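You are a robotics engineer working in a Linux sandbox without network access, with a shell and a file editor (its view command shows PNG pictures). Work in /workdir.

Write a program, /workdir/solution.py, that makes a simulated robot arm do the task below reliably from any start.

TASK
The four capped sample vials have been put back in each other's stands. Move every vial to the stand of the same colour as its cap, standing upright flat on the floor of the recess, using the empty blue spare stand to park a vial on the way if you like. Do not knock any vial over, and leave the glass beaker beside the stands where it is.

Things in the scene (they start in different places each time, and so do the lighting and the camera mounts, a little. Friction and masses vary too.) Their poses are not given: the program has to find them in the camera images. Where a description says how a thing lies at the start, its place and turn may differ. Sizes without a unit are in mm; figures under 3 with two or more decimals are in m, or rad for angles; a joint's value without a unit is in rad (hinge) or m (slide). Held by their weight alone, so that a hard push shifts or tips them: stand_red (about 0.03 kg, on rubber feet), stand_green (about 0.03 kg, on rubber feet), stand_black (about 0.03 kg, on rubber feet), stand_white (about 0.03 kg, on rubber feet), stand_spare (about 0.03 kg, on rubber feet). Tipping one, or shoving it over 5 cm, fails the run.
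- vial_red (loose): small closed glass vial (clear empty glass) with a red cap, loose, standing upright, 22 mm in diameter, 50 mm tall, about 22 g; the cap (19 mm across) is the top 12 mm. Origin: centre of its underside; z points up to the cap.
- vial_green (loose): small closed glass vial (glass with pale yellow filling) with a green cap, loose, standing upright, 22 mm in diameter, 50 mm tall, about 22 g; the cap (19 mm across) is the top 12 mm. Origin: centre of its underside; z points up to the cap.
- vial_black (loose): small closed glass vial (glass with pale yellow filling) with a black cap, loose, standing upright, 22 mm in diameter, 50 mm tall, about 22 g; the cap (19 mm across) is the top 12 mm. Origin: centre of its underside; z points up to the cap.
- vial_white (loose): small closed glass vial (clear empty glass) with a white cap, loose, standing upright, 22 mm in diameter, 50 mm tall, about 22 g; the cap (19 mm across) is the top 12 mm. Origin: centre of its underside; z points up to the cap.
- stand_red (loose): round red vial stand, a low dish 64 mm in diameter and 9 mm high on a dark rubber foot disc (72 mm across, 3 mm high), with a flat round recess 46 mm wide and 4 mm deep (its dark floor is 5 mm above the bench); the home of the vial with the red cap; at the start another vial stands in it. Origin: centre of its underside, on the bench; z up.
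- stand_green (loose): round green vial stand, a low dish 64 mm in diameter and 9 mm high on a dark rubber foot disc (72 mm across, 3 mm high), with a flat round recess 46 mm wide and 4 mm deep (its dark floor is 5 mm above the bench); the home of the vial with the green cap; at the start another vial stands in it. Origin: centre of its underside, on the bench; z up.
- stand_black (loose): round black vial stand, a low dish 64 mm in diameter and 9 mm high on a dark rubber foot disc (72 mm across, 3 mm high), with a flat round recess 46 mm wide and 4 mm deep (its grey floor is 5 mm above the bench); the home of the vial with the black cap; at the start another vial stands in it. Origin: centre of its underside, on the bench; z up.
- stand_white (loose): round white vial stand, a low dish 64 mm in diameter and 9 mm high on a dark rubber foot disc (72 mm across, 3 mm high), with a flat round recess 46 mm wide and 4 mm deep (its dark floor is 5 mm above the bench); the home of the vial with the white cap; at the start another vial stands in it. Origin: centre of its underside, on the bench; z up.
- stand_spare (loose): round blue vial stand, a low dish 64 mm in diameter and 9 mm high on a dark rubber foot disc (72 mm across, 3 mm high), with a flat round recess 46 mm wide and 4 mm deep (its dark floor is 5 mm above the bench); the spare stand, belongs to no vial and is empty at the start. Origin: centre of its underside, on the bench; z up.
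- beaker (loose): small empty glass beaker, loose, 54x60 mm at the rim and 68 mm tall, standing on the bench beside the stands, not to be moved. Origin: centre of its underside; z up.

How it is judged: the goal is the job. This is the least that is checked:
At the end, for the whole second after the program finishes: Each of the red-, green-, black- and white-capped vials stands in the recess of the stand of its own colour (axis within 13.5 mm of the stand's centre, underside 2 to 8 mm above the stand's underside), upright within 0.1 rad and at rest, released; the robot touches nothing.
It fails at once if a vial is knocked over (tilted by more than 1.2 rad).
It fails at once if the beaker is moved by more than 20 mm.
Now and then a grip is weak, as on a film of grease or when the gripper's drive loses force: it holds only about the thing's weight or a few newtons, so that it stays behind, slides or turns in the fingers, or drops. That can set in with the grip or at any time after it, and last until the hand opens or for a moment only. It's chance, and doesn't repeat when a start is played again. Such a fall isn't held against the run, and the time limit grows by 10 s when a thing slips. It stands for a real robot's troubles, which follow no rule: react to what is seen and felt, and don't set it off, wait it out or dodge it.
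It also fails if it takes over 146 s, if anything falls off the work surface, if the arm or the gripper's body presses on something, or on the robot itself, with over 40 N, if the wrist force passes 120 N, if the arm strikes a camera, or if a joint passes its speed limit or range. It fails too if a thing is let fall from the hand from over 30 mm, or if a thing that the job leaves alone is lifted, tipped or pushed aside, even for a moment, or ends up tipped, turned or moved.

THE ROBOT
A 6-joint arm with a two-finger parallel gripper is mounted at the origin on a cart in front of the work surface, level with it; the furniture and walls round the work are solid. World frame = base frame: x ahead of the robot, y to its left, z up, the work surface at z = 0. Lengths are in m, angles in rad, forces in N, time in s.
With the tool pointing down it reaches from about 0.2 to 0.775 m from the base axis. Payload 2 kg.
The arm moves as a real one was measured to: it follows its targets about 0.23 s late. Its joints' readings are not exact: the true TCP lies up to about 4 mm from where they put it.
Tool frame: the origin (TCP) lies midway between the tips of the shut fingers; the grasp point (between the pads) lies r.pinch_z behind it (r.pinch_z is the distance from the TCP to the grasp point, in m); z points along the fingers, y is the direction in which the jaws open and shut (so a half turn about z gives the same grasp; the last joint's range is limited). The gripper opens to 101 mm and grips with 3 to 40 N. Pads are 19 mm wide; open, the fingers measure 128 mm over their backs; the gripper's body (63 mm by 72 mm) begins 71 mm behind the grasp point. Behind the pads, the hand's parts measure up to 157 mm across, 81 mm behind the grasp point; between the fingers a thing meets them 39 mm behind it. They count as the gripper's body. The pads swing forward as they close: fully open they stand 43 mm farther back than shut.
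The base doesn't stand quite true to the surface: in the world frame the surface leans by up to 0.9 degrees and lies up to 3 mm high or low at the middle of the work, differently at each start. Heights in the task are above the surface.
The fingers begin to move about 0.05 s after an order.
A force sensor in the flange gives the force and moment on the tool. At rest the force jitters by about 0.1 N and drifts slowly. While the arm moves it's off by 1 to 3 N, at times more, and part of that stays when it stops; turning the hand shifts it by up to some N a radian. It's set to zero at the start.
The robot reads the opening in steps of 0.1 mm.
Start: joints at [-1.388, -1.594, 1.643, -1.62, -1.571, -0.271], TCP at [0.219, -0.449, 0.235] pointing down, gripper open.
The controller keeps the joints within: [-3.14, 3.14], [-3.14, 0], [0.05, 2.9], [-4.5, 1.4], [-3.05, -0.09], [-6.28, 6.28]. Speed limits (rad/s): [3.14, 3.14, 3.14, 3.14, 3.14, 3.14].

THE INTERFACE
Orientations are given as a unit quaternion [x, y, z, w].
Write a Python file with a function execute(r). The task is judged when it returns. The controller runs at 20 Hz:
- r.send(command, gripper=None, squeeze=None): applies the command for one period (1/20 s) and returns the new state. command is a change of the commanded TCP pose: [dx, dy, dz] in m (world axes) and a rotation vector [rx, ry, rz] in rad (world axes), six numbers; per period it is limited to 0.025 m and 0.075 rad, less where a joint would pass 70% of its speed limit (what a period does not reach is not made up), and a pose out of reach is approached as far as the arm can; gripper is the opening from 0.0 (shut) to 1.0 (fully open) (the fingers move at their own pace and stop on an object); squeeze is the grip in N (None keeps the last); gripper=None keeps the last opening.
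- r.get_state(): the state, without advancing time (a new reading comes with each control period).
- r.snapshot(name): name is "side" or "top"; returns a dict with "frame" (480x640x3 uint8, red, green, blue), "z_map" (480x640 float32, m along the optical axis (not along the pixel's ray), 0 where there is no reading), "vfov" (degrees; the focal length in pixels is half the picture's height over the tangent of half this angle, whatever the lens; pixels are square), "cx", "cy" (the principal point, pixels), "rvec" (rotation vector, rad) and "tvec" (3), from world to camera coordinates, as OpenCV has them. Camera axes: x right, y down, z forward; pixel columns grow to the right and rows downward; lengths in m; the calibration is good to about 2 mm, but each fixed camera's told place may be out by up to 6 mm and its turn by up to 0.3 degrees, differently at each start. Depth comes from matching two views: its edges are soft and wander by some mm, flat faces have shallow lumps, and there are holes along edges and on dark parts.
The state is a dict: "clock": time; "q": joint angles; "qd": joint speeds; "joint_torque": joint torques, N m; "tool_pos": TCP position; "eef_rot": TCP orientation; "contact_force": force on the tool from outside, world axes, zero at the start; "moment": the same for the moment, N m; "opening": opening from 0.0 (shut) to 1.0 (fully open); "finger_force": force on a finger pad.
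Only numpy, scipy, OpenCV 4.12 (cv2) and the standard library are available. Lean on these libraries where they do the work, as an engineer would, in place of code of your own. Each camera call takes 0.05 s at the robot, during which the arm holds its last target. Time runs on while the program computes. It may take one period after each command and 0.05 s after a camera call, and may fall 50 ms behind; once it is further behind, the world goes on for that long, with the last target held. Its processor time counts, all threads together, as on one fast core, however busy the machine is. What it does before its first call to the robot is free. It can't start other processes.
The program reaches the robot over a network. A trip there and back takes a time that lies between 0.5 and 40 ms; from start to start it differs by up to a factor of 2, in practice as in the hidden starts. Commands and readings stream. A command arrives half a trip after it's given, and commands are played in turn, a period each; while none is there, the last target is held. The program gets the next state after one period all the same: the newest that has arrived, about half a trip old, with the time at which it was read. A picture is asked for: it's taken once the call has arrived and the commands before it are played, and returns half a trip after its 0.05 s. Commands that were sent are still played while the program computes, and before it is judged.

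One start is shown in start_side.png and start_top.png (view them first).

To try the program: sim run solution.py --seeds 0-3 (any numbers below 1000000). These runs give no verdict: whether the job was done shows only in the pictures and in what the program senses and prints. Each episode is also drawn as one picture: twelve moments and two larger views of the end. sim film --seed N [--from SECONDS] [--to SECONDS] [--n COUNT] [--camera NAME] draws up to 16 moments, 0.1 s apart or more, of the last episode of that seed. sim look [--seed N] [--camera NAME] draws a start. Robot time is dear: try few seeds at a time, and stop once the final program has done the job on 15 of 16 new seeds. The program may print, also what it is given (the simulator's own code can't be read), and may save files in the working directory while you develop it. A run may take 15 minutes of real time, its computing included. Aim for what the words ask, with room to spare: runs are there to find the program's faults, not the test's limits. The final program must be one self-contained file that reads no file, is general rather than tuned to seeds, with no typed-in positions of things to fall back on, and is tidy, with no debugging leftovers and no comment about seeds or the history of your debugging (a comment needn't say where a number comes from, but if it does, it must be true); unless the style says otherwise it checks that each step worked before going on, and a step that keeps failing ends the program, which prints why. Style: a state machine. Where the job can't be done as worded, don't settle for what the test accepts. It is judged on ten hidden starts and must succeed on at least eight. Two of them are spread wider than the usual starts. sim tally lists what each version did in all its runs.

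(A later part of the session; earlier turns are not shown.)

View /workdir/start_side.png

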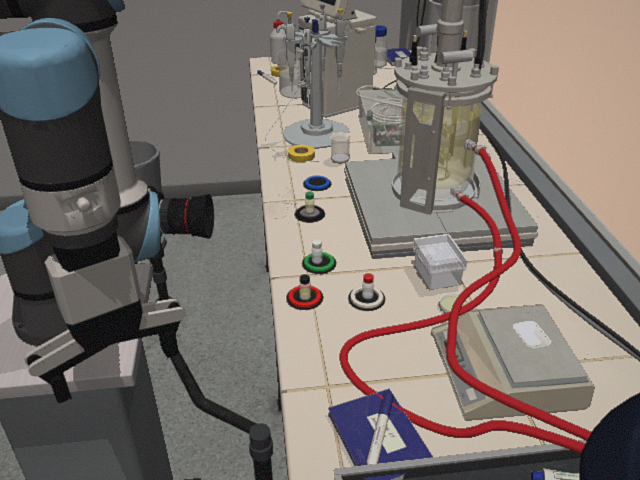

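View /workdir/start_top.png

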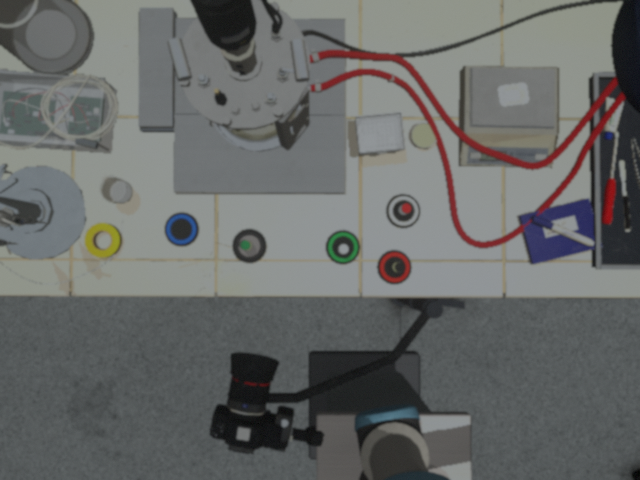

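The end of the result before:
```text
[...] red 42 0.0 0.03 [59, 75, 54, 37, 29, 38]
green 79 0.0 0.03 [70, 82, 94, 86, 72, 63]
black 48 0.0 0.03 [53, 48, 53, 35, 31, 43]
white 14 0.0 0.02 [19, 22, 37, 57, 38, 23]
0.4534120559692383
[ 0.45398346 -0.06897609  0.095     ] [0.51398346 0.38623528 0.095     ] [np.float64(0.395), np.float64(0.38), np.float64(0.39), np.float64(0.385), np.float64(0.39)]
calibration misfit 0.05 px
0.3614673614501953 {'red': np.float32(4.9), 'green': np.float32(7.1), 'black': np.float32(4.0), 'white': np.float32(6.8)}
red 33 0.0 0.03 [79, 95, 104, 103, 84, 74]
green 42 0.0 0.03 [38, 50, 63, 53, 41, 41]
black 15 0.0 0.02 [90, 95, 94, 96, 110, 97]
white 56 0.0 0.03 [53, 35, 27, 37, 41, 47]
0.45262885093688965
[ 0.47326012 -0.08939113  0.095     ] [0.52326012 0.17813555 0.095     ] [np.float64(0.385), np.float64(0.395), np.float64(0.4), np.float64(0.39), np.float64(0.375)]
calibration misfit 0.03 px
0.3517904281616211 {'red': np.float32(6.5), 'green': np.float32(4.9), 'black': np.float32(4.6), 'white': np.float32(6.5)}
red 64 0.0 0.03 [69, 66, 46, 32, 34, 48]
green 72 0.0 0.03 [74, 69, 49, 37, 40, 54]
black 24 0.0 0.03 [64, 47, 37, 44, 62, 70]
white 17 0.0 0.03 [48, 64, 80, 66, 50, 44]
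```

```bash
cd /workdir; sim run dev.py --seeds 0-1
```

```text
seed 0: ran (68.67 s, 2.18 s of it while the program computed)
  peaks (forces smoothed over 0.04 s; joint_speed as a share of its limit): {'wrist_N': 20.78, 'joint_speed': 0.58}
  printed:
    calibration misfit 0.37 px
       6.6 s  {'red': (6.6, 'white', [1.5, -6.5]), 'green': (5.0, 'black', [-1.5, -1.5]), 'black': (4.7, 'green', [1.5, -0.5]), 'white': (6.5, 'red', [-1.5, 2.5])}
       6.6 s  moving the red vial to the spare stand
       9.8 s  width 21.1 force 10.3 tallest 0.000
      14.6 s  touch True at -0.4
      16.6 s  {'red': (7.0, 'spare', [0.0, -0.5]), 'green': (5.0, 'black', [-1.5, -1.5]), 'black': (4.6, 'green', [1.5, -0.5]), 'white': (6.6, 'red', [-1.5, 2.5])}
      16.6 s  moving the white vial to the white stand
      19.9 s  width 20.9 force 9.9 tallest 0.000
      24.4 s  touch True at 0.8
      26.4 s  {'red': (7.0, 'spare', [0.0, -0.5]), 'green': (4.9, 'black', [-1.5, -1.5]), 'black': (4.6, 'green', [1.5, -0.5]), 'white': (8.5, 'white', [0.0, -1.0])}
      26.4 s  moving the red vial to the red stand
      30.0 s  width 21.1 force 10.1 tallest 0.000
      33.6 s  touch True at 0.2
      36.0 s  {'red': (7.0, 'red', [0.5, -2.5]), 'green': (4.9, 'black', [-1.5, -1.5]), 'black': (4.7, 'green', [1.5, -0.5]), 'white': (8.5, 'white', [0.0, -1.0])}
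      36.0 s  moving the black vial to the spare stand
      39.3 s  width 20.9 force 9.8 tallest 0.000
      43.5 s  touch True at -0.3
      45.5 s  {'red': (7.0, 'red', [0.5, -2.0]), 'green': (4.9, 'black', [-1.5, -1.5]), 'black': (4.9, 'spare', [0.0, 0.0]), 'white': (8.5, 'white', [0.0, -1.0])}
      45.5 s  moving the green vial to the green stand
      49.3 s  width 20.9 force 9.8 tallest 0.000
      53.6 s  touch True at -0.4
      56.0 s  {'red': (7.0, 'red', [0.5, -2.5]), 'green': (8.0, 'green', [-1.0, -2.0]), 'black': (4.9, 'spare', [0.0, 0.0]), 'white': (8.5, 'white', [0.0, -1.0])}
      56.0 s  moving the black vial to the black stand
      59.3 s  width 20.9 force 9.7 tallest 0.000
      65.0 s  touch True at 0.9
      67.0 s  {'red': (7.0, 'red', [0.5, -2.0]), 'green': (8.0, 'green', [-1.0, -2.0]), 'black': (3.1, 'black', [0.0, -1.5]), 'white': (8.5, 'white', [0.0, -1.0])}
      67.0 s  every vial stands in its own stand
    data/r_221931026.pkl
seed 1: ran (62.75 s, 2.22 s of it while the program computed)
  peaks (forces smoothed over 0.04 s; joint_speed as a share of its limit): {'wrist_N': 20.51, 'joint_speed': 0.49}
  printed:
    calibration misfit 0.22 px
       7.0 s  {'red': (5.0, 'black', [0.0, 3.0]), 'green': (7.0, 'white', [0.0, -2.0]), 'black': (3.9, 'green', [3.5, 1.5]), 'white': (6.8, 'red', [1.5, 1.5])}
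       7.0 s  moving the red vial to the spare stand
      11.3 s  width 20.7 force 9.6 tallest 0.000
      15.2 s  touch True at 0.7
      17.3 s  {'red': (6.7, 'spare', [-0.5, -2.0]), 'green': (7.0, 'white', [0.0, -2.0]), 'black': (3.8, 'green', [3.5, 1.5]), 'white': (6.8, 'red', [1.0, 1.5])}
      17.3 s  moving the black vial to the black stand
      20.3 s  width 21.0 force 9.9 tallest 0.000
      25.1 s  touch True at -1.1
      27.3 s  {'red': (6.6, 'spare', [-0.5, -2.0]), 'green': (7.0, 'white', [0.0, -2.0]), 'black': (4.2, 'black', [-0.5, -1.5]), 'white': (6.8, 'red', [1.0, 1.5])}
      27.3 s  moving the green vial to the green stand
      31.2 s  width 21.0 force 9.9 tallest 0.000
      31.7 s  the green vial slipped
      33.5 s  {'red': (6.7, 'spare', [-0.5, -2.0]), 'green': (7.1, 'white', [0.0, -2.5]), 'black': (4.3, 'black', [-0.5, -1.5]), 'white': (6.8, 'red', [1.0, 1.5])}
      33.5 s  moving the green vial to the green stand
      36.5 s  width 20.9 force 9.8 tallest 0.000
      40.1 s  touch True at 0.8
      42.1 s  {'red': (6.7, 'spare', [-0.5, -2.0]), 'green': (7.7, 'green', [-0.5, -1.0]), 'black': (4.3, 'black', [-0.5, -2.0]), 'white': (6.8, 'red', [1.0, 1.5])}
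      42.1 s  moving the white vial to the white stand
      45.4 s  width 20.9 force 9.8 tallest 0.000
      48.8 s  touch True at -0.4
      50.9 s  {'red': (6.7, 'spare', [-0.5, -2.0]), 'green': (7.7, 'green', [-0.5, -1.0]), 'black': (4.3, 'black', [-0.5, -2.0]), 'white': (6.4, 'white', [-0.5, -1.5])}
      50.9 s  moving the red vial to the red stand
      54.3 s  width 20.9 force 9.6 tallest 0.000
      59.1 s  touch True at 0.7
      61.1 s  {'red': (6.7, 'red', [1.0, 1.0]), 'green': (7.6, 'green', [-0.5, -1.0]), 'black': (4.3, 'black', [-0.5, -2.0]), 'white': (6.3, 'white', [-0.5, -1.5])}
      61.1 s  every vial stands in its own stand
    data/r_221924922.pkl
seed 0 drawn, picture: /workdir/pics/film_7_0.png
seed 1 drawn, picture: /workdir/pics/film_7_1.png
2 run
```

View /workdir/pics/film_7_0.png

```bash
cd /workdir; cat > lg.py <<'E'
import pickle,sys,numpy as np
log,shots=pickle.load(open(sys.argv[1],'rb'));a,b=map(float,sys.argv[2:4])
for c,k,s in log:
    if a<=s['clock']<=b: print('%.2f'%s['clock'],(s['tool_pos']*1000).round(1),'w %.1f ff %.2f'%(s['opening']*101,s['finger_force']),s['contact_force'].round(1),(c[:3]*1000).round(1),k)
E
python3 lg.py data/r_221924922.pkl 30.2 32.4; echo;  python3 lg.py data/r_221924922.pkl 36.4 40.9
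```

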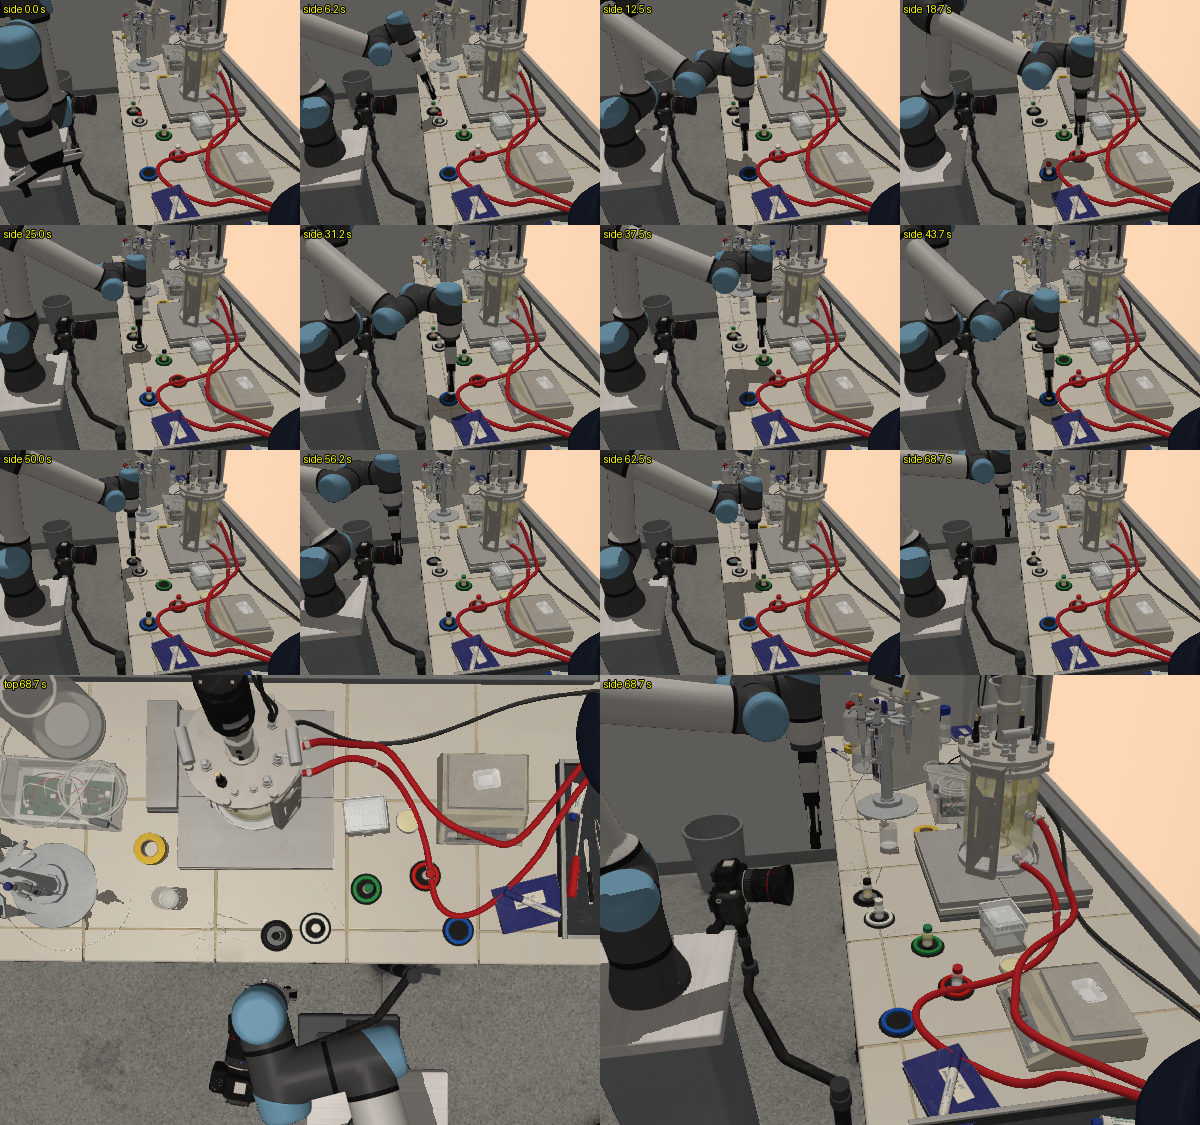

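```text
30.20 [512.9 333.8  59.6] w 46.0 ff 0.00 [ 1.1  3.6 -0.3] [ 0.   0.  -3.7] {}
30.25 [512.9 333.8  55.6] w 46.0 ff 0.00 [1.1 3.8 1.1] [ 0.   0.  -3.1] {}
30.30 [512.9 333.9  51.7] w 46.0 ff 0.00 [2.  3.8 0.9] [ 0.   0.  -2.6] {}
30.35 [512.9 333.8  48. ] w 46.0 ff 0.00 [2.5 3.  0.4] [ 0.  0. -2.] {}
30.40 [512.9 333.8  44.4] w 46.0 ff 0.00 [ 2.1  4.1 -0.2] [ 0.   0.  -1.4] {}
30.45 [512.8 333.8  41.3] w 46.0 ff 0.00 [2.2 3.4 0.1] [ 0.   0.  -0.9] {}
30.50 [512.8 333.8  38.6] w 46.0 ff 0.00 [2.  3.2 0.1] [ 0.   0.  -0.3] {}
30.55 [512.8 333.8  36.4] w 46.0 ff 0.00 [1.5 3.4 0.2] [0. 0. 0.] {}
30.60 [512.8 333.8  34.6] w 46.0 ff 0.00 [2.  3.4 0.2] [0. 0. 0.] {}
30.65 [512.8 333.8  33.3] w 46.0 ff 0.00 [1.5 3.7 0.9] [0. 0. 0.] {}
30.70 [512.8 333.8  32.4] w 46.0 ff 0.00 [1.4 3.6 0.1] [0. 0. 0.] {}
30.75 [512.8 333.8  31.8] w 46.0 ff 0.00 [1.  3.4 0.2] [0. 0. 0.] {}
30.80 [512.8 333.8  31.4] w 46.0 ff 0.00 [1.5 3.2 0.7] [0. 0. 0.] {}
30.85 [512.8 333.8  31.1] w 46.0 ff 0.00 [1.3 3.2 0.5] [0. 0. 0.] {'gripper': 0.0, 'squeeze': 10.0}
30.90 [512.8 333.8  31. ] w 43.0 ff 0.00 [1.5 3.2 0.3] [0. 0. 0.] {}
30.95 [512.8 333.8  30.9] w 36.8 ff 0.00 [1.7 3.3 0.1] [0. 0. 0.] {}
31.00 [512.8 333.8  30.8] w 30.3 ff 0.00 [1.9 3.3 0.3] [0. 0. 0.] {}
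31.05 [512.8 333.8  30.7] w 24.0 ff 0.00 [1.5 3.4 0. ] [0. 0. 0.] {}
31.10 [512.9 333.9  30.9] w 21.0 ff 9.79 [1.8 3.2 2.1] [0. 0. 0.] {}
31.15 [512.9 333.9  30.9] w 21.0 ff 9.86 [1.3 3.5 2.6] [0. 0. 0.] {}
31.20 [512.9 333.9  30.9] w 21.0 ff 9.86 [1.4 3.4 2.8] [0. 0. 0.] {}
31.25 [512.9 333.9  30.9] w 21.0 ff 9.87 [1.5 3.4 2.6] [0.  0.  0.3] {}
31.30 [512.9 333.8  30.8] w 21.6 ff 3.33 [1.6 3.2 0.2] [0.  0.  0.9] {}
31.35 [512.8 333.8  30.7] w 21.7 ff 1.80 [1.6 3.3 0.4] [0.  0.  1.4] {}
31.40 [512.7 333.8  30.9] w 21.7 ff 1.62 [1.3 3.2 0.2] [0. 0. 2.] {}
31.45 [512.7 333.8  31.4] w 21.7 ff 1.52 [1.  3.  0.2] [0.  0.  2.6] {}
31.50 [512.7 333.8  32.2] w 21.7 ff 1.34 [1.1 3.2 0.3] [0.  0.  2.7] {}
31.55 [512.7 333.8  33.5] w 21.7 ff 1.45 [ 1.4  3.3 -0.2] [0.  0.  2.7] {}
31.60 [512.7 333.8  35.1] w 21.6 ff 1.51 [ 1.2  3.3 -0.8] [0.  0.  2.4] {}
31.65 [512.8 333.8  37.1] w 20.9 ff 1.66 [1.3 3.2 0.1] [0.  0.  1.9] {}
31.70 [512.8 333.8  39.3] w 19.5 ff 1.54 [0.6 3.  1. ] [0.  0.  1.3] {}
31.75 [512.9 333.8  41.5] w 19.1 ff 1.68 [ 1.3  2.9 -0.2] [0. 0. 0.] {'gripper': 0.4554455445544554, 'squeeze': 10.0}
31.80 [512.9 333.8  43.5] w 22.0 ff 0.00 [1.2 3.2 0.2] [0. 0. 0.] {}
31.85 [512.9 333.8  45.1] w 28.3 ff 0.00 [1.  3.4 0.6] [0. 0. 0.] {}
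31.90 [512.9 333.9  46.3] w 34.6 ff 0.00 [ 1.3  3.  -0.2] [0. 0. 0.] {}
31.95 [512.9 333.8  47.1] w 41.0 ff 0.00 [ 1.2  3.7 -0. ] [0. 0. 0.] {}
32.00 [512.8 333.8  47.7] w 45.7 ff 0.00 [ 1.4  3.3 -0. ] [0. 0. 0.] {}
32.05 [512.8 333.8  48.1] w 46.0 ff 0.00 [ 1.4  3.3 -0.2] [0. 0. 0.] {}
32.10 [512.8 333.8  48.3] w 46.0 ff 0.00 [ 1.3  3.3 -0.6] [0. 0. 0.] {}
32.15 [512.8 333.8  48.5] w 46.0 ff 0.00 [ 1.4  3.3 -0.2] [0.  0.  0.4] {}
32.20 [512.8 333.8  48.6] w 46.0 ff 0.00 [ 1.4  3.2 -0.3] [0.  0.  1.3] {}
32.25 [512.8 333.8  48.8] w 46.0 ff 0.00 [ 1.1  3.2 -0.3] [0.  0.  2.1] {}
32.30 [512.8 333.8  49.1] w 46.0 ff 0.00 [ 1.3  3.2 -0.3] [0. 0. 3.] {}
32.35 [512.7 333.8  49.8] w 46.0 ff 0.00 [ 1.   3.5 -0.1] [0.  0.  3.9] {}
32.40 [512.7 333.8  51.1] w 46.0 ff 0.00 [ 1.5  3.4 -1.1] [0.  0.  4.7] {}

36.40 [513.  333.4  30.9] w 20.9 ff 9.70 [1.1 2.9 2.5] [0. 0. 0.] {}
36.45 [512.9 333.4  30.9] w 20.9 ff 9.76 [0.8 3.  2.9] [0. 0. 0.] {}
36.50 [513.  333.4  30.9] w 20.9 ff 9.76 [1.1 3.1 2.7] [0. 0. 0.] {}
36.55 [512.9 333.4  30.9] w 20.9 ff 9.77 [0.8 3.  2.9] [0.  0.  0.3] {}
36.60 [513.  333.4  30.9] w 20.9 ff 9.76 [1.  2.8 2.7] [0.  0.  0.9] {}
36.65 [512.9 333.4  30.9] w 20.9 ff 9.68 [1.2 3.3 1.6] [0.  0.  1.4] {}
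36.70 [512.8 333.3  31. ] w 20.9 ff 9.55 [1.1 3.1 0.4] [0. 0. 2.] {}
36.75 [512.8 333.3  31.4] w 20.9 ff 9.55 [1.4 3.  0.3] [0.  0.  2.6] {}
36.80 [512.8 333.3  32.2] w 20.9 ff 9.55 [ 0.8  3.1 -0.9] [0.  0.  2.7] {}
36.85 [512.8 333.3  33.5] w 20.9 ff 9.55 [ 1.4  3.3 -0.7] [0.  0.  2.7] {}
36.90 [512.8 333.3  35.1] w 20.9 ff 9.55 [ 0.9  2.7 -0.5] [0.  0.  2.4] {}
36.95 [512.8 333.3  37.1] w 20.9 ff 9.55 [ 1.3  2.9 -0.1] [0.  0.  1.9] {}
37.00 [512.8 333.3  39.3] w 20.9 ff 9.55 [1.3 2.8 0.1] [0.  0.  1.3] {}
37.05 [512.8 333.3  41.4] w 20.9 ff 9.55 [ 0.8  2.9 -0.2] [0.  0.  0.7] {}
37.10 [512.9 333.4  43.5] w 20.9 ff 9.55 [ 1.4  3.5 -0.3] [0.  0.  0.1] {}
37.15 [512.9 333.4  45.2] w 20.9 ff 9.55 [ 1.9  3.5 -0.6] [0. 0. 0.] {}
37.20 [512.9 333.4  46.6] w 20.9 ff 9.55 [ 1.9  3.5 -0.7] [0. 0. 0.] {}
37.25 [512.9 333.4  47.6] w 20.9 ff 9.55 [ 1.4  3.5 -0.2] [0. 0. 0.] {}
37.30 [512.9 333.4  48.3] w 20.9 ff 9.55 [ 1.5  3.3 -0.5] [-0.2 -0.5  0. ] {}
37.35 [512.8 333.3  48.7] w 20.9 ff 9.55 [ 1.7  3.4 -0.4] [-0.6 -1.5  0. ] {}
37.40 [512.8 333.2  49. ] w 20.9 ff 9.55 [ 1.9  3.8 -0.2] [-1.  -2.4  0. ] {}
37.45 [512.7 332.9  49.2] w 20.9 ff 9.55 [ 1.8  3.6 -0.2] [-1.5 -3.4  0. ] {}
37.50 [512.3 332.   49.4] w 20.9 ff 9.55 [ 2.   4.3 -0.2] [-2.  -4.4  0. ] {}
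37.55 [511.7 330.5  49.4] w 20.9 ff 9.55 [ 1.9  4.1 -0.3] [-2.5 -5.3  0. ] {}
37.60 [510.8 328.4  49.5] w 20.9 ff 9.55 [2.2 4.7 0.2] [-2.9 -6.3  0. ] {}
37.65 [509.4 325.4  49.6] w 20.9 ff 9.55 [ 2.5  4.2 -0.3] [-3.3 -6.7  0. ] {}
37.70 [507.7 321.6  49.6] w 20.9 ff 9.55 [1.4 4.3 0.3] [-3.4 -6.7  0. ] {}
37.75 [505.6 316.9  49.7] w 20.9 ff 9.55 [ 2.4  4.2 -1.3] [-3.4 -6.7  0. ] {}
37.80 [503.2 311.6  49.7] w 20.9 ff 9.55 [1.7 4.3 0.4] [-3.4 -6.7  0. ] {}
37.85 [500.5 305.9  49.8] w 20.9 ff 9.55 [1.3 3.  0.2] [-3.4 -6.7  0. ] {}
37.90 [497.6 299.8  49.9] w 20.9 ff 9.55 [1.7 3.6 0.5] [-3.4 -6.7  0. ] {}
37.95 [494.5 293.5  49.9] w 20.9 ff 9.55 [0.2 4.1 0.4] [-3.4 -6.7  0. ] {}
38.00 [491.4 287.1  50. ] w 20.9 ff 9.55 [ 1.1  4.  -0.6] [-3.4 -6.7  0. ] {}
38.05 [488.2 280.6  50. ] w 20.9 ff 9.55 [ 1.1  4.  -0.4] [-3.4 -6.7  0. ] {}
38.10 [484.9 274.   50.1] w 20.9 ff 9.55 [ 0.6  3.9 -0.6] [-3.4 -6.7  0. ] {}
38.15 [481.6 267.3  50.1] w 20.9 ff 9.55 [1.2 4.5 0.1] [-3.4 -6.7  0. ] {}
38.20 [478.3 260.6  50.1] w 20.9 ff 9.55 [ 3.   4.3 -1.3] [-2.9 -6.8  0. ] {}
38.25 [475.  253.9  50.2] w 20.9 ff 9.55 [ 3.1  3.5 -0.6] [-2.4 -6.9  0. ] {}
38.30 [471.7 247.2  50.2] w 20.9 ff 9.55 [1.1 3.  0.2] [-2. -7.  0.] {}
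38.35 [468.7 240.5  50.2] w 20.9 ff 9.55 [2.7 3.  1.3] [-1.5 -7.2  0. ] {}
38.40 [465.8 233.7  50.3] w 20.9 ff 9.55 [ 1.   4.1 -0.2] [-1.  -7.2  0. ] {}
38.45 [463.3 226.8  50.3] w 20.9 ff 9.55 [1.2 6.  0.2] [-0.6 -6.3  0. ] {}
38.50 [461.2 219.8  50.3] w 20.9 ff 9.55 [ 2.2  3.8 -0.2] [-0.1 -5.3  0. ] {}
38.55 [459.5 213.   50.3] w 20.9 ff 9.55 [ 2.9  4.7 -1.4] [-0.  -4.3  0. ] {}
38.60 [458.1 206.4  50.3] w 20.9 ff 9.55 [ 1.7  3.2 -0.9] [-0.  -3.2  0. ] {}
38.65 [457.2 200.4  50.3] w 20.9 ff 9.55 [ 2.1  4.6 -0.5] [-0.  -2.1  0. ] {}
38.70 [456.4 195.1  50.2] w 20.9 ff 9.55 [1.3 3.2 0.5] [-0.  -1.1  0. ] {}
38.75 [455.9 190.5  50.2] w 20.9 ff 9.55 [1.8 3.1 0.4] [0. 0. 0.] {}
38.80 [455.5 186.9  50.2] w 20.9 ff 9.55 [2.2 2.8 0.8] [0. 0. 0.] {}
38.85 [455.3 184.2  50.2] w 20.9 ff 9.55 [ 2.2  2.5 -0.4] [0. 0. 0.] {}
38.90 [455.1 182.2  50.2] w 20.9 ff 9.55 [ 1.   3.2 -1.1] [0. 0. 0.] {}
38.95 [455.  180.9  50.2] w 20.9 ff 9.55 [ 1.2  3.7 -0.2] [0. 0. 0.] {}
39.00 [454.8 180.   50.2] w 20.9 ff 9.55 [1.4 3.8 0.1] [ 0.   0.  -0.3] {}
39.05 [454.8 179.4  50.1] w 20.9 ff 9.55 [ 1.3  3.6 -0.6] [ 0.  0. -1.] {}
39.10 [454.8 179.   50.1] w 20.9 ff 9.55 [1.6 3.9 0.6] [ 0.   0.  -1.7] {}
39.15 [454.7 178.8  49.8] w 20.9 ff 9.55 [1.4 3.6 0.3] [ 0.  0. -2.] {}
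39.20 [454.7 178.6  49.3] w 20.9 ff 9.55 [1.  3.8 0.3] [ 0.  0. -2.] {}
39.25 [454.7 178.5  48.3] w 20.9 ff 9.55 [1.5 3.8 0.3] [ 0.  0. -2.] {}
39.30 [454.7 178.4  47.1] w 20.9 ff 9.55 [0.8 3.7 0.5] [ 0.   0.  -1.5] {}
39.35 [454.7 178.4  45.7] w 20.9 ff 9.55 [1.1 3.9 0. ] [ 0.   0.  -1.1] {}
39.40 [454.7 178.3  44.1] w 20.9 ff 9.55 [0.6 3.9 0.2] [ 0.   0.  -0.6] {}
39.45 [454.7 178.3  42.6] w 20.9 ff 9.55 [ 0.6  4.1 -0.1] [ 0.   0.  -0.6] {}
39.50 [454.7 178.3  41.3] w 20.9 ff 9.55 [1.1 3.4 0.1] [ 0.   0.  -0.6] {}
39.55 [454.6 178.3  40.1] w 20.9 ff 9.55 [1.5 3.5 0.7] [ 0.   0.  -0.6] {}
39.60 [454.6 178.3  39.1] w 20.9 ff 9.55 [1.5 3.  0.2] [ 0.   0.  -0.6] {}
39.65 [454.7 178.3  38.3] w 20.9 ff 9.55 [2.  3.4 0.1] [ 0.   0.  -0.6] {}
39.70 [454.7 178.3  37.5] w 20.9 ff 9.55 [1.4 3.8 0.3] [ 0.   0.  -0.6] {}
39.75 [454.7 178.3  36.8] w 20.9 ff 9.55 [1.4 3.5 0.4] [ 0.   0.  -0.6] {}
39.80 [454.7 178.3  36.1] w 20.9 ff 9.55 [1.3 3.9 0.5] [ 0.   0.  -0.6] {}
39.85 [454.7 178.3  35.5] w 20.9 ff 9.55 [1.1 3.4 0. ] [ 0.   0.  -0.6] {}
39.90 [454.7 178.3  34.9] w 20.9 ff 9.55 [0.8 2.9 0.1] [ 0.   0.  -0.6] {}
39.95 [454.7 178.3  34.2] w 20.9 ff 9.55 [1.4 2.7 0. ] [ 0.   0.  -0.6] {}
40.00 [454.7 178.3  33.6] w 20.9 ff 9.55 [ 1.2  3.3 -0.2] [ 0.   0.  -0.6] {}
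40.05 [454.7 178.3  33. ] w 20.9 ff 9.55 [1.3 2.8 0.2] [ 0.   0.  -0.6] {}
40.10 [454.7 178.3  32.4] w 20.9 ff 9.55 [1.  3.  0.3] [ 0.   0.  -0.6] {}
40.15 [454.8 178.3  31.9] w 20.9 ff 10.28 [0.2 3.6 8.8] [ 0.   0.  -0.6] {}
40.20 [455.2 178.3  31.7] w 20.9 ff 10.85 [-0.8  3.4 15.4] [ 0.  -0.   1.5] {}
40.25 [455.6 178.4  31.6] w 20.9 ff 11.32 [-1.2  3.3 21.2] [0. 0. 0.] {}
40.30 [455.8 178.4  31.6] w 20.9 ff 11.37 [-1.6  2.7 21.1] [0. 0. 0.] {}
40.35 [455.8 178.4  31.6] w 20.9 ff 11.34 [-1.8  2.6 20.8] [0. 0. 0.] {}
40.40 [455.8 178.4  31.6] w 20.9 ff 11.30 [-1.7  2.5 20.5] [0. 0. 0.] {'gripper': 0.4554455445544554, 'squeeze': 10.0}
40.45 [455.4 178.4  31.3] w 24.0 ff 0.00 [ 1.   3.1 -0.2] [0. 0. 0.] {}
40.50 [454.8 178.3  30.6] w 30.2 ff 0.00 [1.4 3.1 0.4] [0. 0. 0.] {}
40.55 [454.7 178.3  30.5] w 36.5 ff 0.00 [1.4 3.2 0.5] [0. 0. 0.] {}
40.60 [454.7 178.3  30.4] w 43.0 ff 0.00 [1.5 3.3 0.7] [0. 0. 0.] {}
40.65 [454.7 178.3  30.4] w 45.8 ff 0.00 [1.2 3.3 0.5] [0. 0. 0.] {}
40.70 [454.7 178.3  30.4] w 46.0 ff 0.00 [1.6 3.2 0.5] [0. 0. 0.] {}
40.75 [454.7 178.3  30.4] w 46.0 ff 0.00 [1.3 3.2 0.5] [0. 0. 0.] {}
40.80 [454.7 178.3  30.4] w 46.0 ff 0.00 [1.4 3.1 0.5] [ 0.  -0.   0.4] {}
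40.85 [454.7 178.3  30.4] w 46.0 ff 0.00 [1.4 3.2 0.4] [0.  0.  1.3] {}
40.90 [454.7 178.3  30.5] w 46.0 ff 0.00 [1.6 3.5 0.2] [0.  0.  2.1] {}
```

```bash
cd /workdir; cat > exp1.py <<'E'

class Exp(Job):
    def run(self):
        st=State.SURVEY
        while st is not State.PLAN: st=getattr(self,st.name.lower())()
        arm,sc=self.arm,self.scene
        def shots():
            self.release();self.stand_back();arm.wait(1.);sc.pictures();sc.depth('top',4);sc.depth('side',2)
        def bring(c,xy):
            self.colour=c;self.target='spare';self.pick()
            self.goal=sc.plane.at(xy,GRIP_HEIGHT);self.way,self.tallest=sc.terrain.route(sc.terrain.obstacles(sc.others(c)),arm.position,self.goal)
            self.lift();self.carry();sc.vials[c].base=sc.plane.at(xy)
        bring('white',(.50,.34));self.set_down();sc.vials['white'].base=sc.plane.at((.5,.34));shots()
        for c,xy,a in(('white',(.50,.34),1.2),('black',(.47,.03),2.4),('red',(.53,.22),3.3),('green',(.50,.44),4.2)):
            bring(c,xy)
            d=np.array([np.cos(a),np.sin(a),0]);R=Rotation.from_rotvec(np.cross(UP,d)*.6)
            if c=='red': R=Rotation.from_rotvec(np.cross(UP,np.array([0,-1.,0]))*.6)
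            arm.move([(arm.position,R*arm.rotation,.1)]);arm.move([(sc.plane.at(xy,.032),None,.05)]);arm.settle()
            shots();self.say('laid '+c)
Job=Exp
E
cat solution.py exp1.py wrap.py > dev.py; sim run dev.py --seeds 0
```

```text
seed 0: stopped at 61.82 s: the program stopped with an error, or used up its computing time (61.82 s, 1.02 s of it while the program computed)
  peaks (forces smoothed over 0.04 s; joint_speed as a share of its limit): {'wrist_N': 3.54, 'joint_speed': 0.6}
  printed:
    Traceback (most recent call last):
      File "/workdir/dev.py", line 850, in execute
        pickle.dump((w.log, w.shots), open(name, 'wb'))
        ~~~~~~~~~~~^^^^^^^^^^^^^^^^^^^^^^^^^^^^^^^^^^^^
    OSError: [Errno 27] File too large
    calibration misfit 0.37 px
       6.6 s  {'red': (6.6, 'white', [1.5, -6.5]), 'green': (4.9, 'black', [-1.5, -1.5]), 'black': (4.7, 'green', [1.5, -0.5]), 'white': (6.5, 'red', [-1.5, 2.5])}
      10.4 s  width 20.9 force 9.9 tallest 0.000
      16.9 s  touch False at -2.5
      23.4 s  width 21.0 force 9.7 tallest 0.000
      29.4 s  laid white
      33.3 s  width 20.9 force 9.7 tallest 0.000
      40.1 s  laid black
      43.4 s  width 21.1 force 10.2 tallest 0.000
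      50.3 s  laid red
      53.5 s  width 20.9 force 9.8 tallest 0.000
      61.2 s  laid green
    data/r_222120392.pkl
seed 0 drawn, picture: /workdir/pics/film_8_0.png
1 run
```

```bash
cd /workdir; ls -la data/r_222120392.pkl; cat > rec.py <<'E'
import pickle
u=pickle._Unpickler(open('data/r_222120392.pkl','rb'))
try:u.load()
except Exception as e:print(type(e))
T=[v for v in u.memo.values() if isinstance(v,tuple) and len(v)==3]
log=[t for t in T if isinstance(t[2],dict) and 'clock' in t[2]]
shots=[t for t in T if isinstance(t[2],dict) and 'tvec' in t[2] and 'z_map' in t[2]]
print(len(log),len(shots),[(n,round(s['clock'],1)) for n,s,x in shots])
pickle.dump((log,shots),open('data/exp1.pkl','wb'))
E
python3 rec.py; python3 lg.py data/exp1.pkl 15.9 17.5
```

View /workdir/pics/film_8_0.png

```text
-rw-r--r-- 1 agent agent 67108864 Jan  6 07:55 data/r_222120392.pkl
<class 'EOFError'>
1140 30 [('top', 0.1), ('top', 0.1), ('top', 0.2), ('side', 0.3), ('top', 0.4), ('side', 0.5), ('top', 3.4), ('side', 3.4), ('top', 5.3), ('side', 5.4), ('top', 6.7), ('side', 6.8), ('top', 20.1), ('side', 20.2), ('top', 20.3), ('top', 20.3), ('top', 20.4), ('top', 20.5), ('side', 20.6), ('side', 20.6), ('top', 29.5), ('side', 29.5), ('top', 29.6), ('top', 29.7), ('top', 29.7), ('top', 29.8), ('side', 29.9), ('side', 30.0), ('top', 40.1), ('side', 40.2)]
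15.94 [500.  340.   37.8] w 21.1 ff 7.54 [-4.9 -1.  -0.2] [ 0.   0.  -0.6] {}
15.99 [500.  340.   36.9] w 21.1 ff 7.54 [-5.3 -1.4  0.3] [ 0.   0.  -0.6] {}
16.04 [500. 340.  36.] w 21.1 ff 7.54 [-4.6 -2.   0.2] [ 0.   0.  -0.6] {}
16.09 [500.  340.   35.2] w 21.1 ff 7.54 [-4.7 -1.3  0.3] [ 0.   0.  -0.6] {}
16.14 [500.  340.   34.5] w 21.1 ff 7.54 [-4.7 -1.4 -0. ] [ 0.   0.  -0.6] {}
16.19 [500.  340.   33.9] w 21.1 ff 7.54 [-4.4 -1.5 -0.2] [ 0.   0.  -0.6] {}
16.24 [500.  340.   33.2] w 21.1 ff 7.54 [-4.9 -1.8  0.2] [ 0.   0.  -0.6] {}
16.29 [500.  340.   32.6] w 21.1 ff 7.54 [-4.9 -1.9  0.2] [ 0.   0.  -0.6] {}
16.34 [500. 340.  32.] w 21.1 ff 7.54 [-4.8 -1.9  0.1] [ 0.   0.  -0.6] {}
16.39 [500.  340.   31.4] w 21.1 ff 7.54 [-5.5 -2.   0.4] [ 0.   0.  -0.6] {}
16.44 [500.  340.   30.7] w 21.1 ff 7.54 [-5.5 -2.  -0.1] [ 0.   0.  -0.6] {}
16.49 [500.  340.   30.1] w 21.1 ff 7.54 [-4.8 -1.6  0.1] [ 0.   0.  -0.6] {}
16.54 [500.  340.   29.5] w 21.1 ff 7.63 [-5.  -1.6  0.8] [ 0.   0.  -0.6] {}
16.59 [500.1 340.   29. ] w 21.1 ff 7.86 [-5.1 -1.8  0.8] [ 0.   0.  -0.4] {}
16.64 [500.1 340.   28.4] w 21.1 ff 7.55 [-5.  -1.2  1.3] [ 0.   0.  -0.2] {}
16.69 [500.1 340.   27.9] w 21.1 ff 7.56 [-5.5 -1.   0.9] [0. 0. 0.] {}
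16.74 [500.1 340.   27.4] w 21.3 ff 7.56 [-4.9 -1.5  1. ] [0. 0. 0.] {}
16.79 [500.1 340.   27. ] w 21.3 ff 7.54 [-5.  -1.7  0.5] [0. 0. 0.] {}
16.84 [500.  340.   26.7] w 21.3 ff 7.54 [-4.5 -1.4  0.8] [0. 0. 0.] {}
16.89 [500.1 340.   26.5] w 21.3 ff 7.55 [-4.5 -1.8  0.9] [0. 0. 0.] {}
16.94 [500.1 340.   26.4] w 21.3 ff 7.55 [-5.1 -1.7  0.9] [-0.   0.   0.2] {}
16.99 [500.1 340.   26.3] w 21.3 ff 7.55 [-4.9 -1.9  1.1] [0. 0. 0.] {}
17.04 [500.1 340.   26.3] w 21.3 ff 7.54 [-5.2 -1.9  1.3] [0. 0. 0.] {}
17.09 [500.1 340.   26.3] w 21.3 ff 7.53 [-4.8 -1.7  1. ] [0. 0. 0.] {}
17.14 [500.  340.   26.3] w 21.3 ff 7.51 [-4.7 -1.4  0.7] [0. 0. 0.] {'gripper': 0.4554455445544554, 'squeeze': 10.0}
17.19 [500.  340.   26.3] w 23.3 ff 0.00 [-4.8 -1.8  0.4] [0. 0. 0.] {}
17.24 [500.  340.   26.3] w 29.5 ff 0.00 [-4.7 -1.6  0.4] [0. 0. 0.] {}
17.29 [500.  340.   26.3] w 35.8 ff 0.00 [-4.9 -2.1  0.4] [0. 0. 0.] {}
17.34 [500.  340.   26.3] w 42.1 ff 0.00 [-4.8 -1.6  0.3] [0. 0. 0.] {}
17.39 [500.  340.   26.3] w 45.8 ff 0.00 [-4.6 -2.   0.3] [0. 0. 0.] {}
17.44 [500.  340.   26.3] w 46.0 ff 0.00 [-4.9 -1.8  0.1] [0. 0. 0.] {}
17.49 [500.  340.   26.3] w 46.0 ff 0.00 [-4.9 -1.8  0.2] [0. 0. 0.] {}
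```

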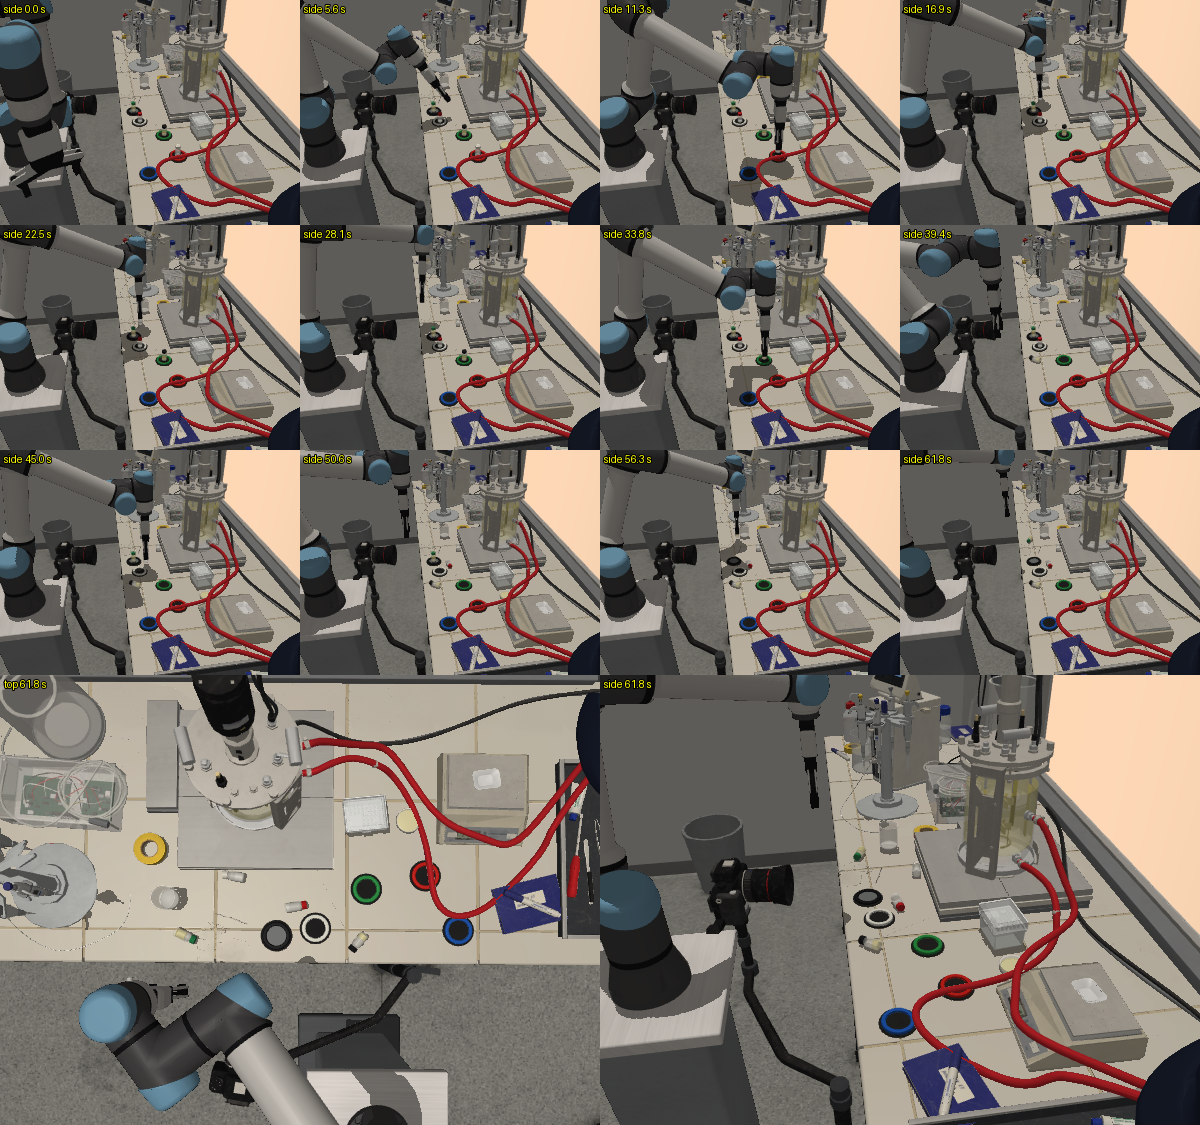

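```bash
cd /workdir; cat > v4.py <<'E'
exec(open('solution.py').read())
import pickle
log,S=pickle.load(open('data/exp1.pkl','rb'));S=[x for n,s,x in S]
def md(L):
    m=np.array([s['z_map'] for s in L]);r=(m>0).sum(0);return np.where(r>0,m.sum(0)/np.maximum(r,1),np.nan)
rows=[]
for i in(12,20):
    row=[]
    for cam,k,k0,dl,d0 in(('top',i,4,[S[i]]+S[i+2:i+6],S[0:3]),('side',i+1,5,[S[i+1]]+S[i+6:i+8],[S[3],S[5]])):
        c=Camera(S[k]);u=np.int32(c.project(np.array([.54,.34,.02])))-40;sl=np.s_[u[1]:u[1]+80,u[0]:u[0]+80]
        a=S[k]['frame'][sl][...,::-1];df=np.uint8(np.clip(128+4*(np.float32(a)-S[k0]['frame'][sl][...,::-1]),0,255))
        z=np.nan_to_num((c.cloud(md(dl))-c.cloud(md(d0)))[...,2][sl],nan=-1);z=cv2.applyColorMap(np.uint8(np.clip((z+.01)/.05*255,0,255)),cv2.COLORMAP_TURBO)
        row.append(np.hstack([cv2.resize(np.ascontiguousarray(x),None,fx=6,fy=6,interpolation=0) for x in(a,df,z)]))
        print(np.median(S[k]['frame'][sl],(0,1)),np.median(S[k0]['frame'][sl],(0,1)))
    rows+=row
cv2.imwrite('a.png',np.vstack(rows))
E
python3 v4.py
```

View /workdir/a.png

```text
[160. 156. 143.] [159. 155. 142.]
[175. 167. 158.] [177. 169. 160.]
[160. 156. 143.] [159. 155. 142.]
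[175. 167. 158.] [177. 169. 160.]
```

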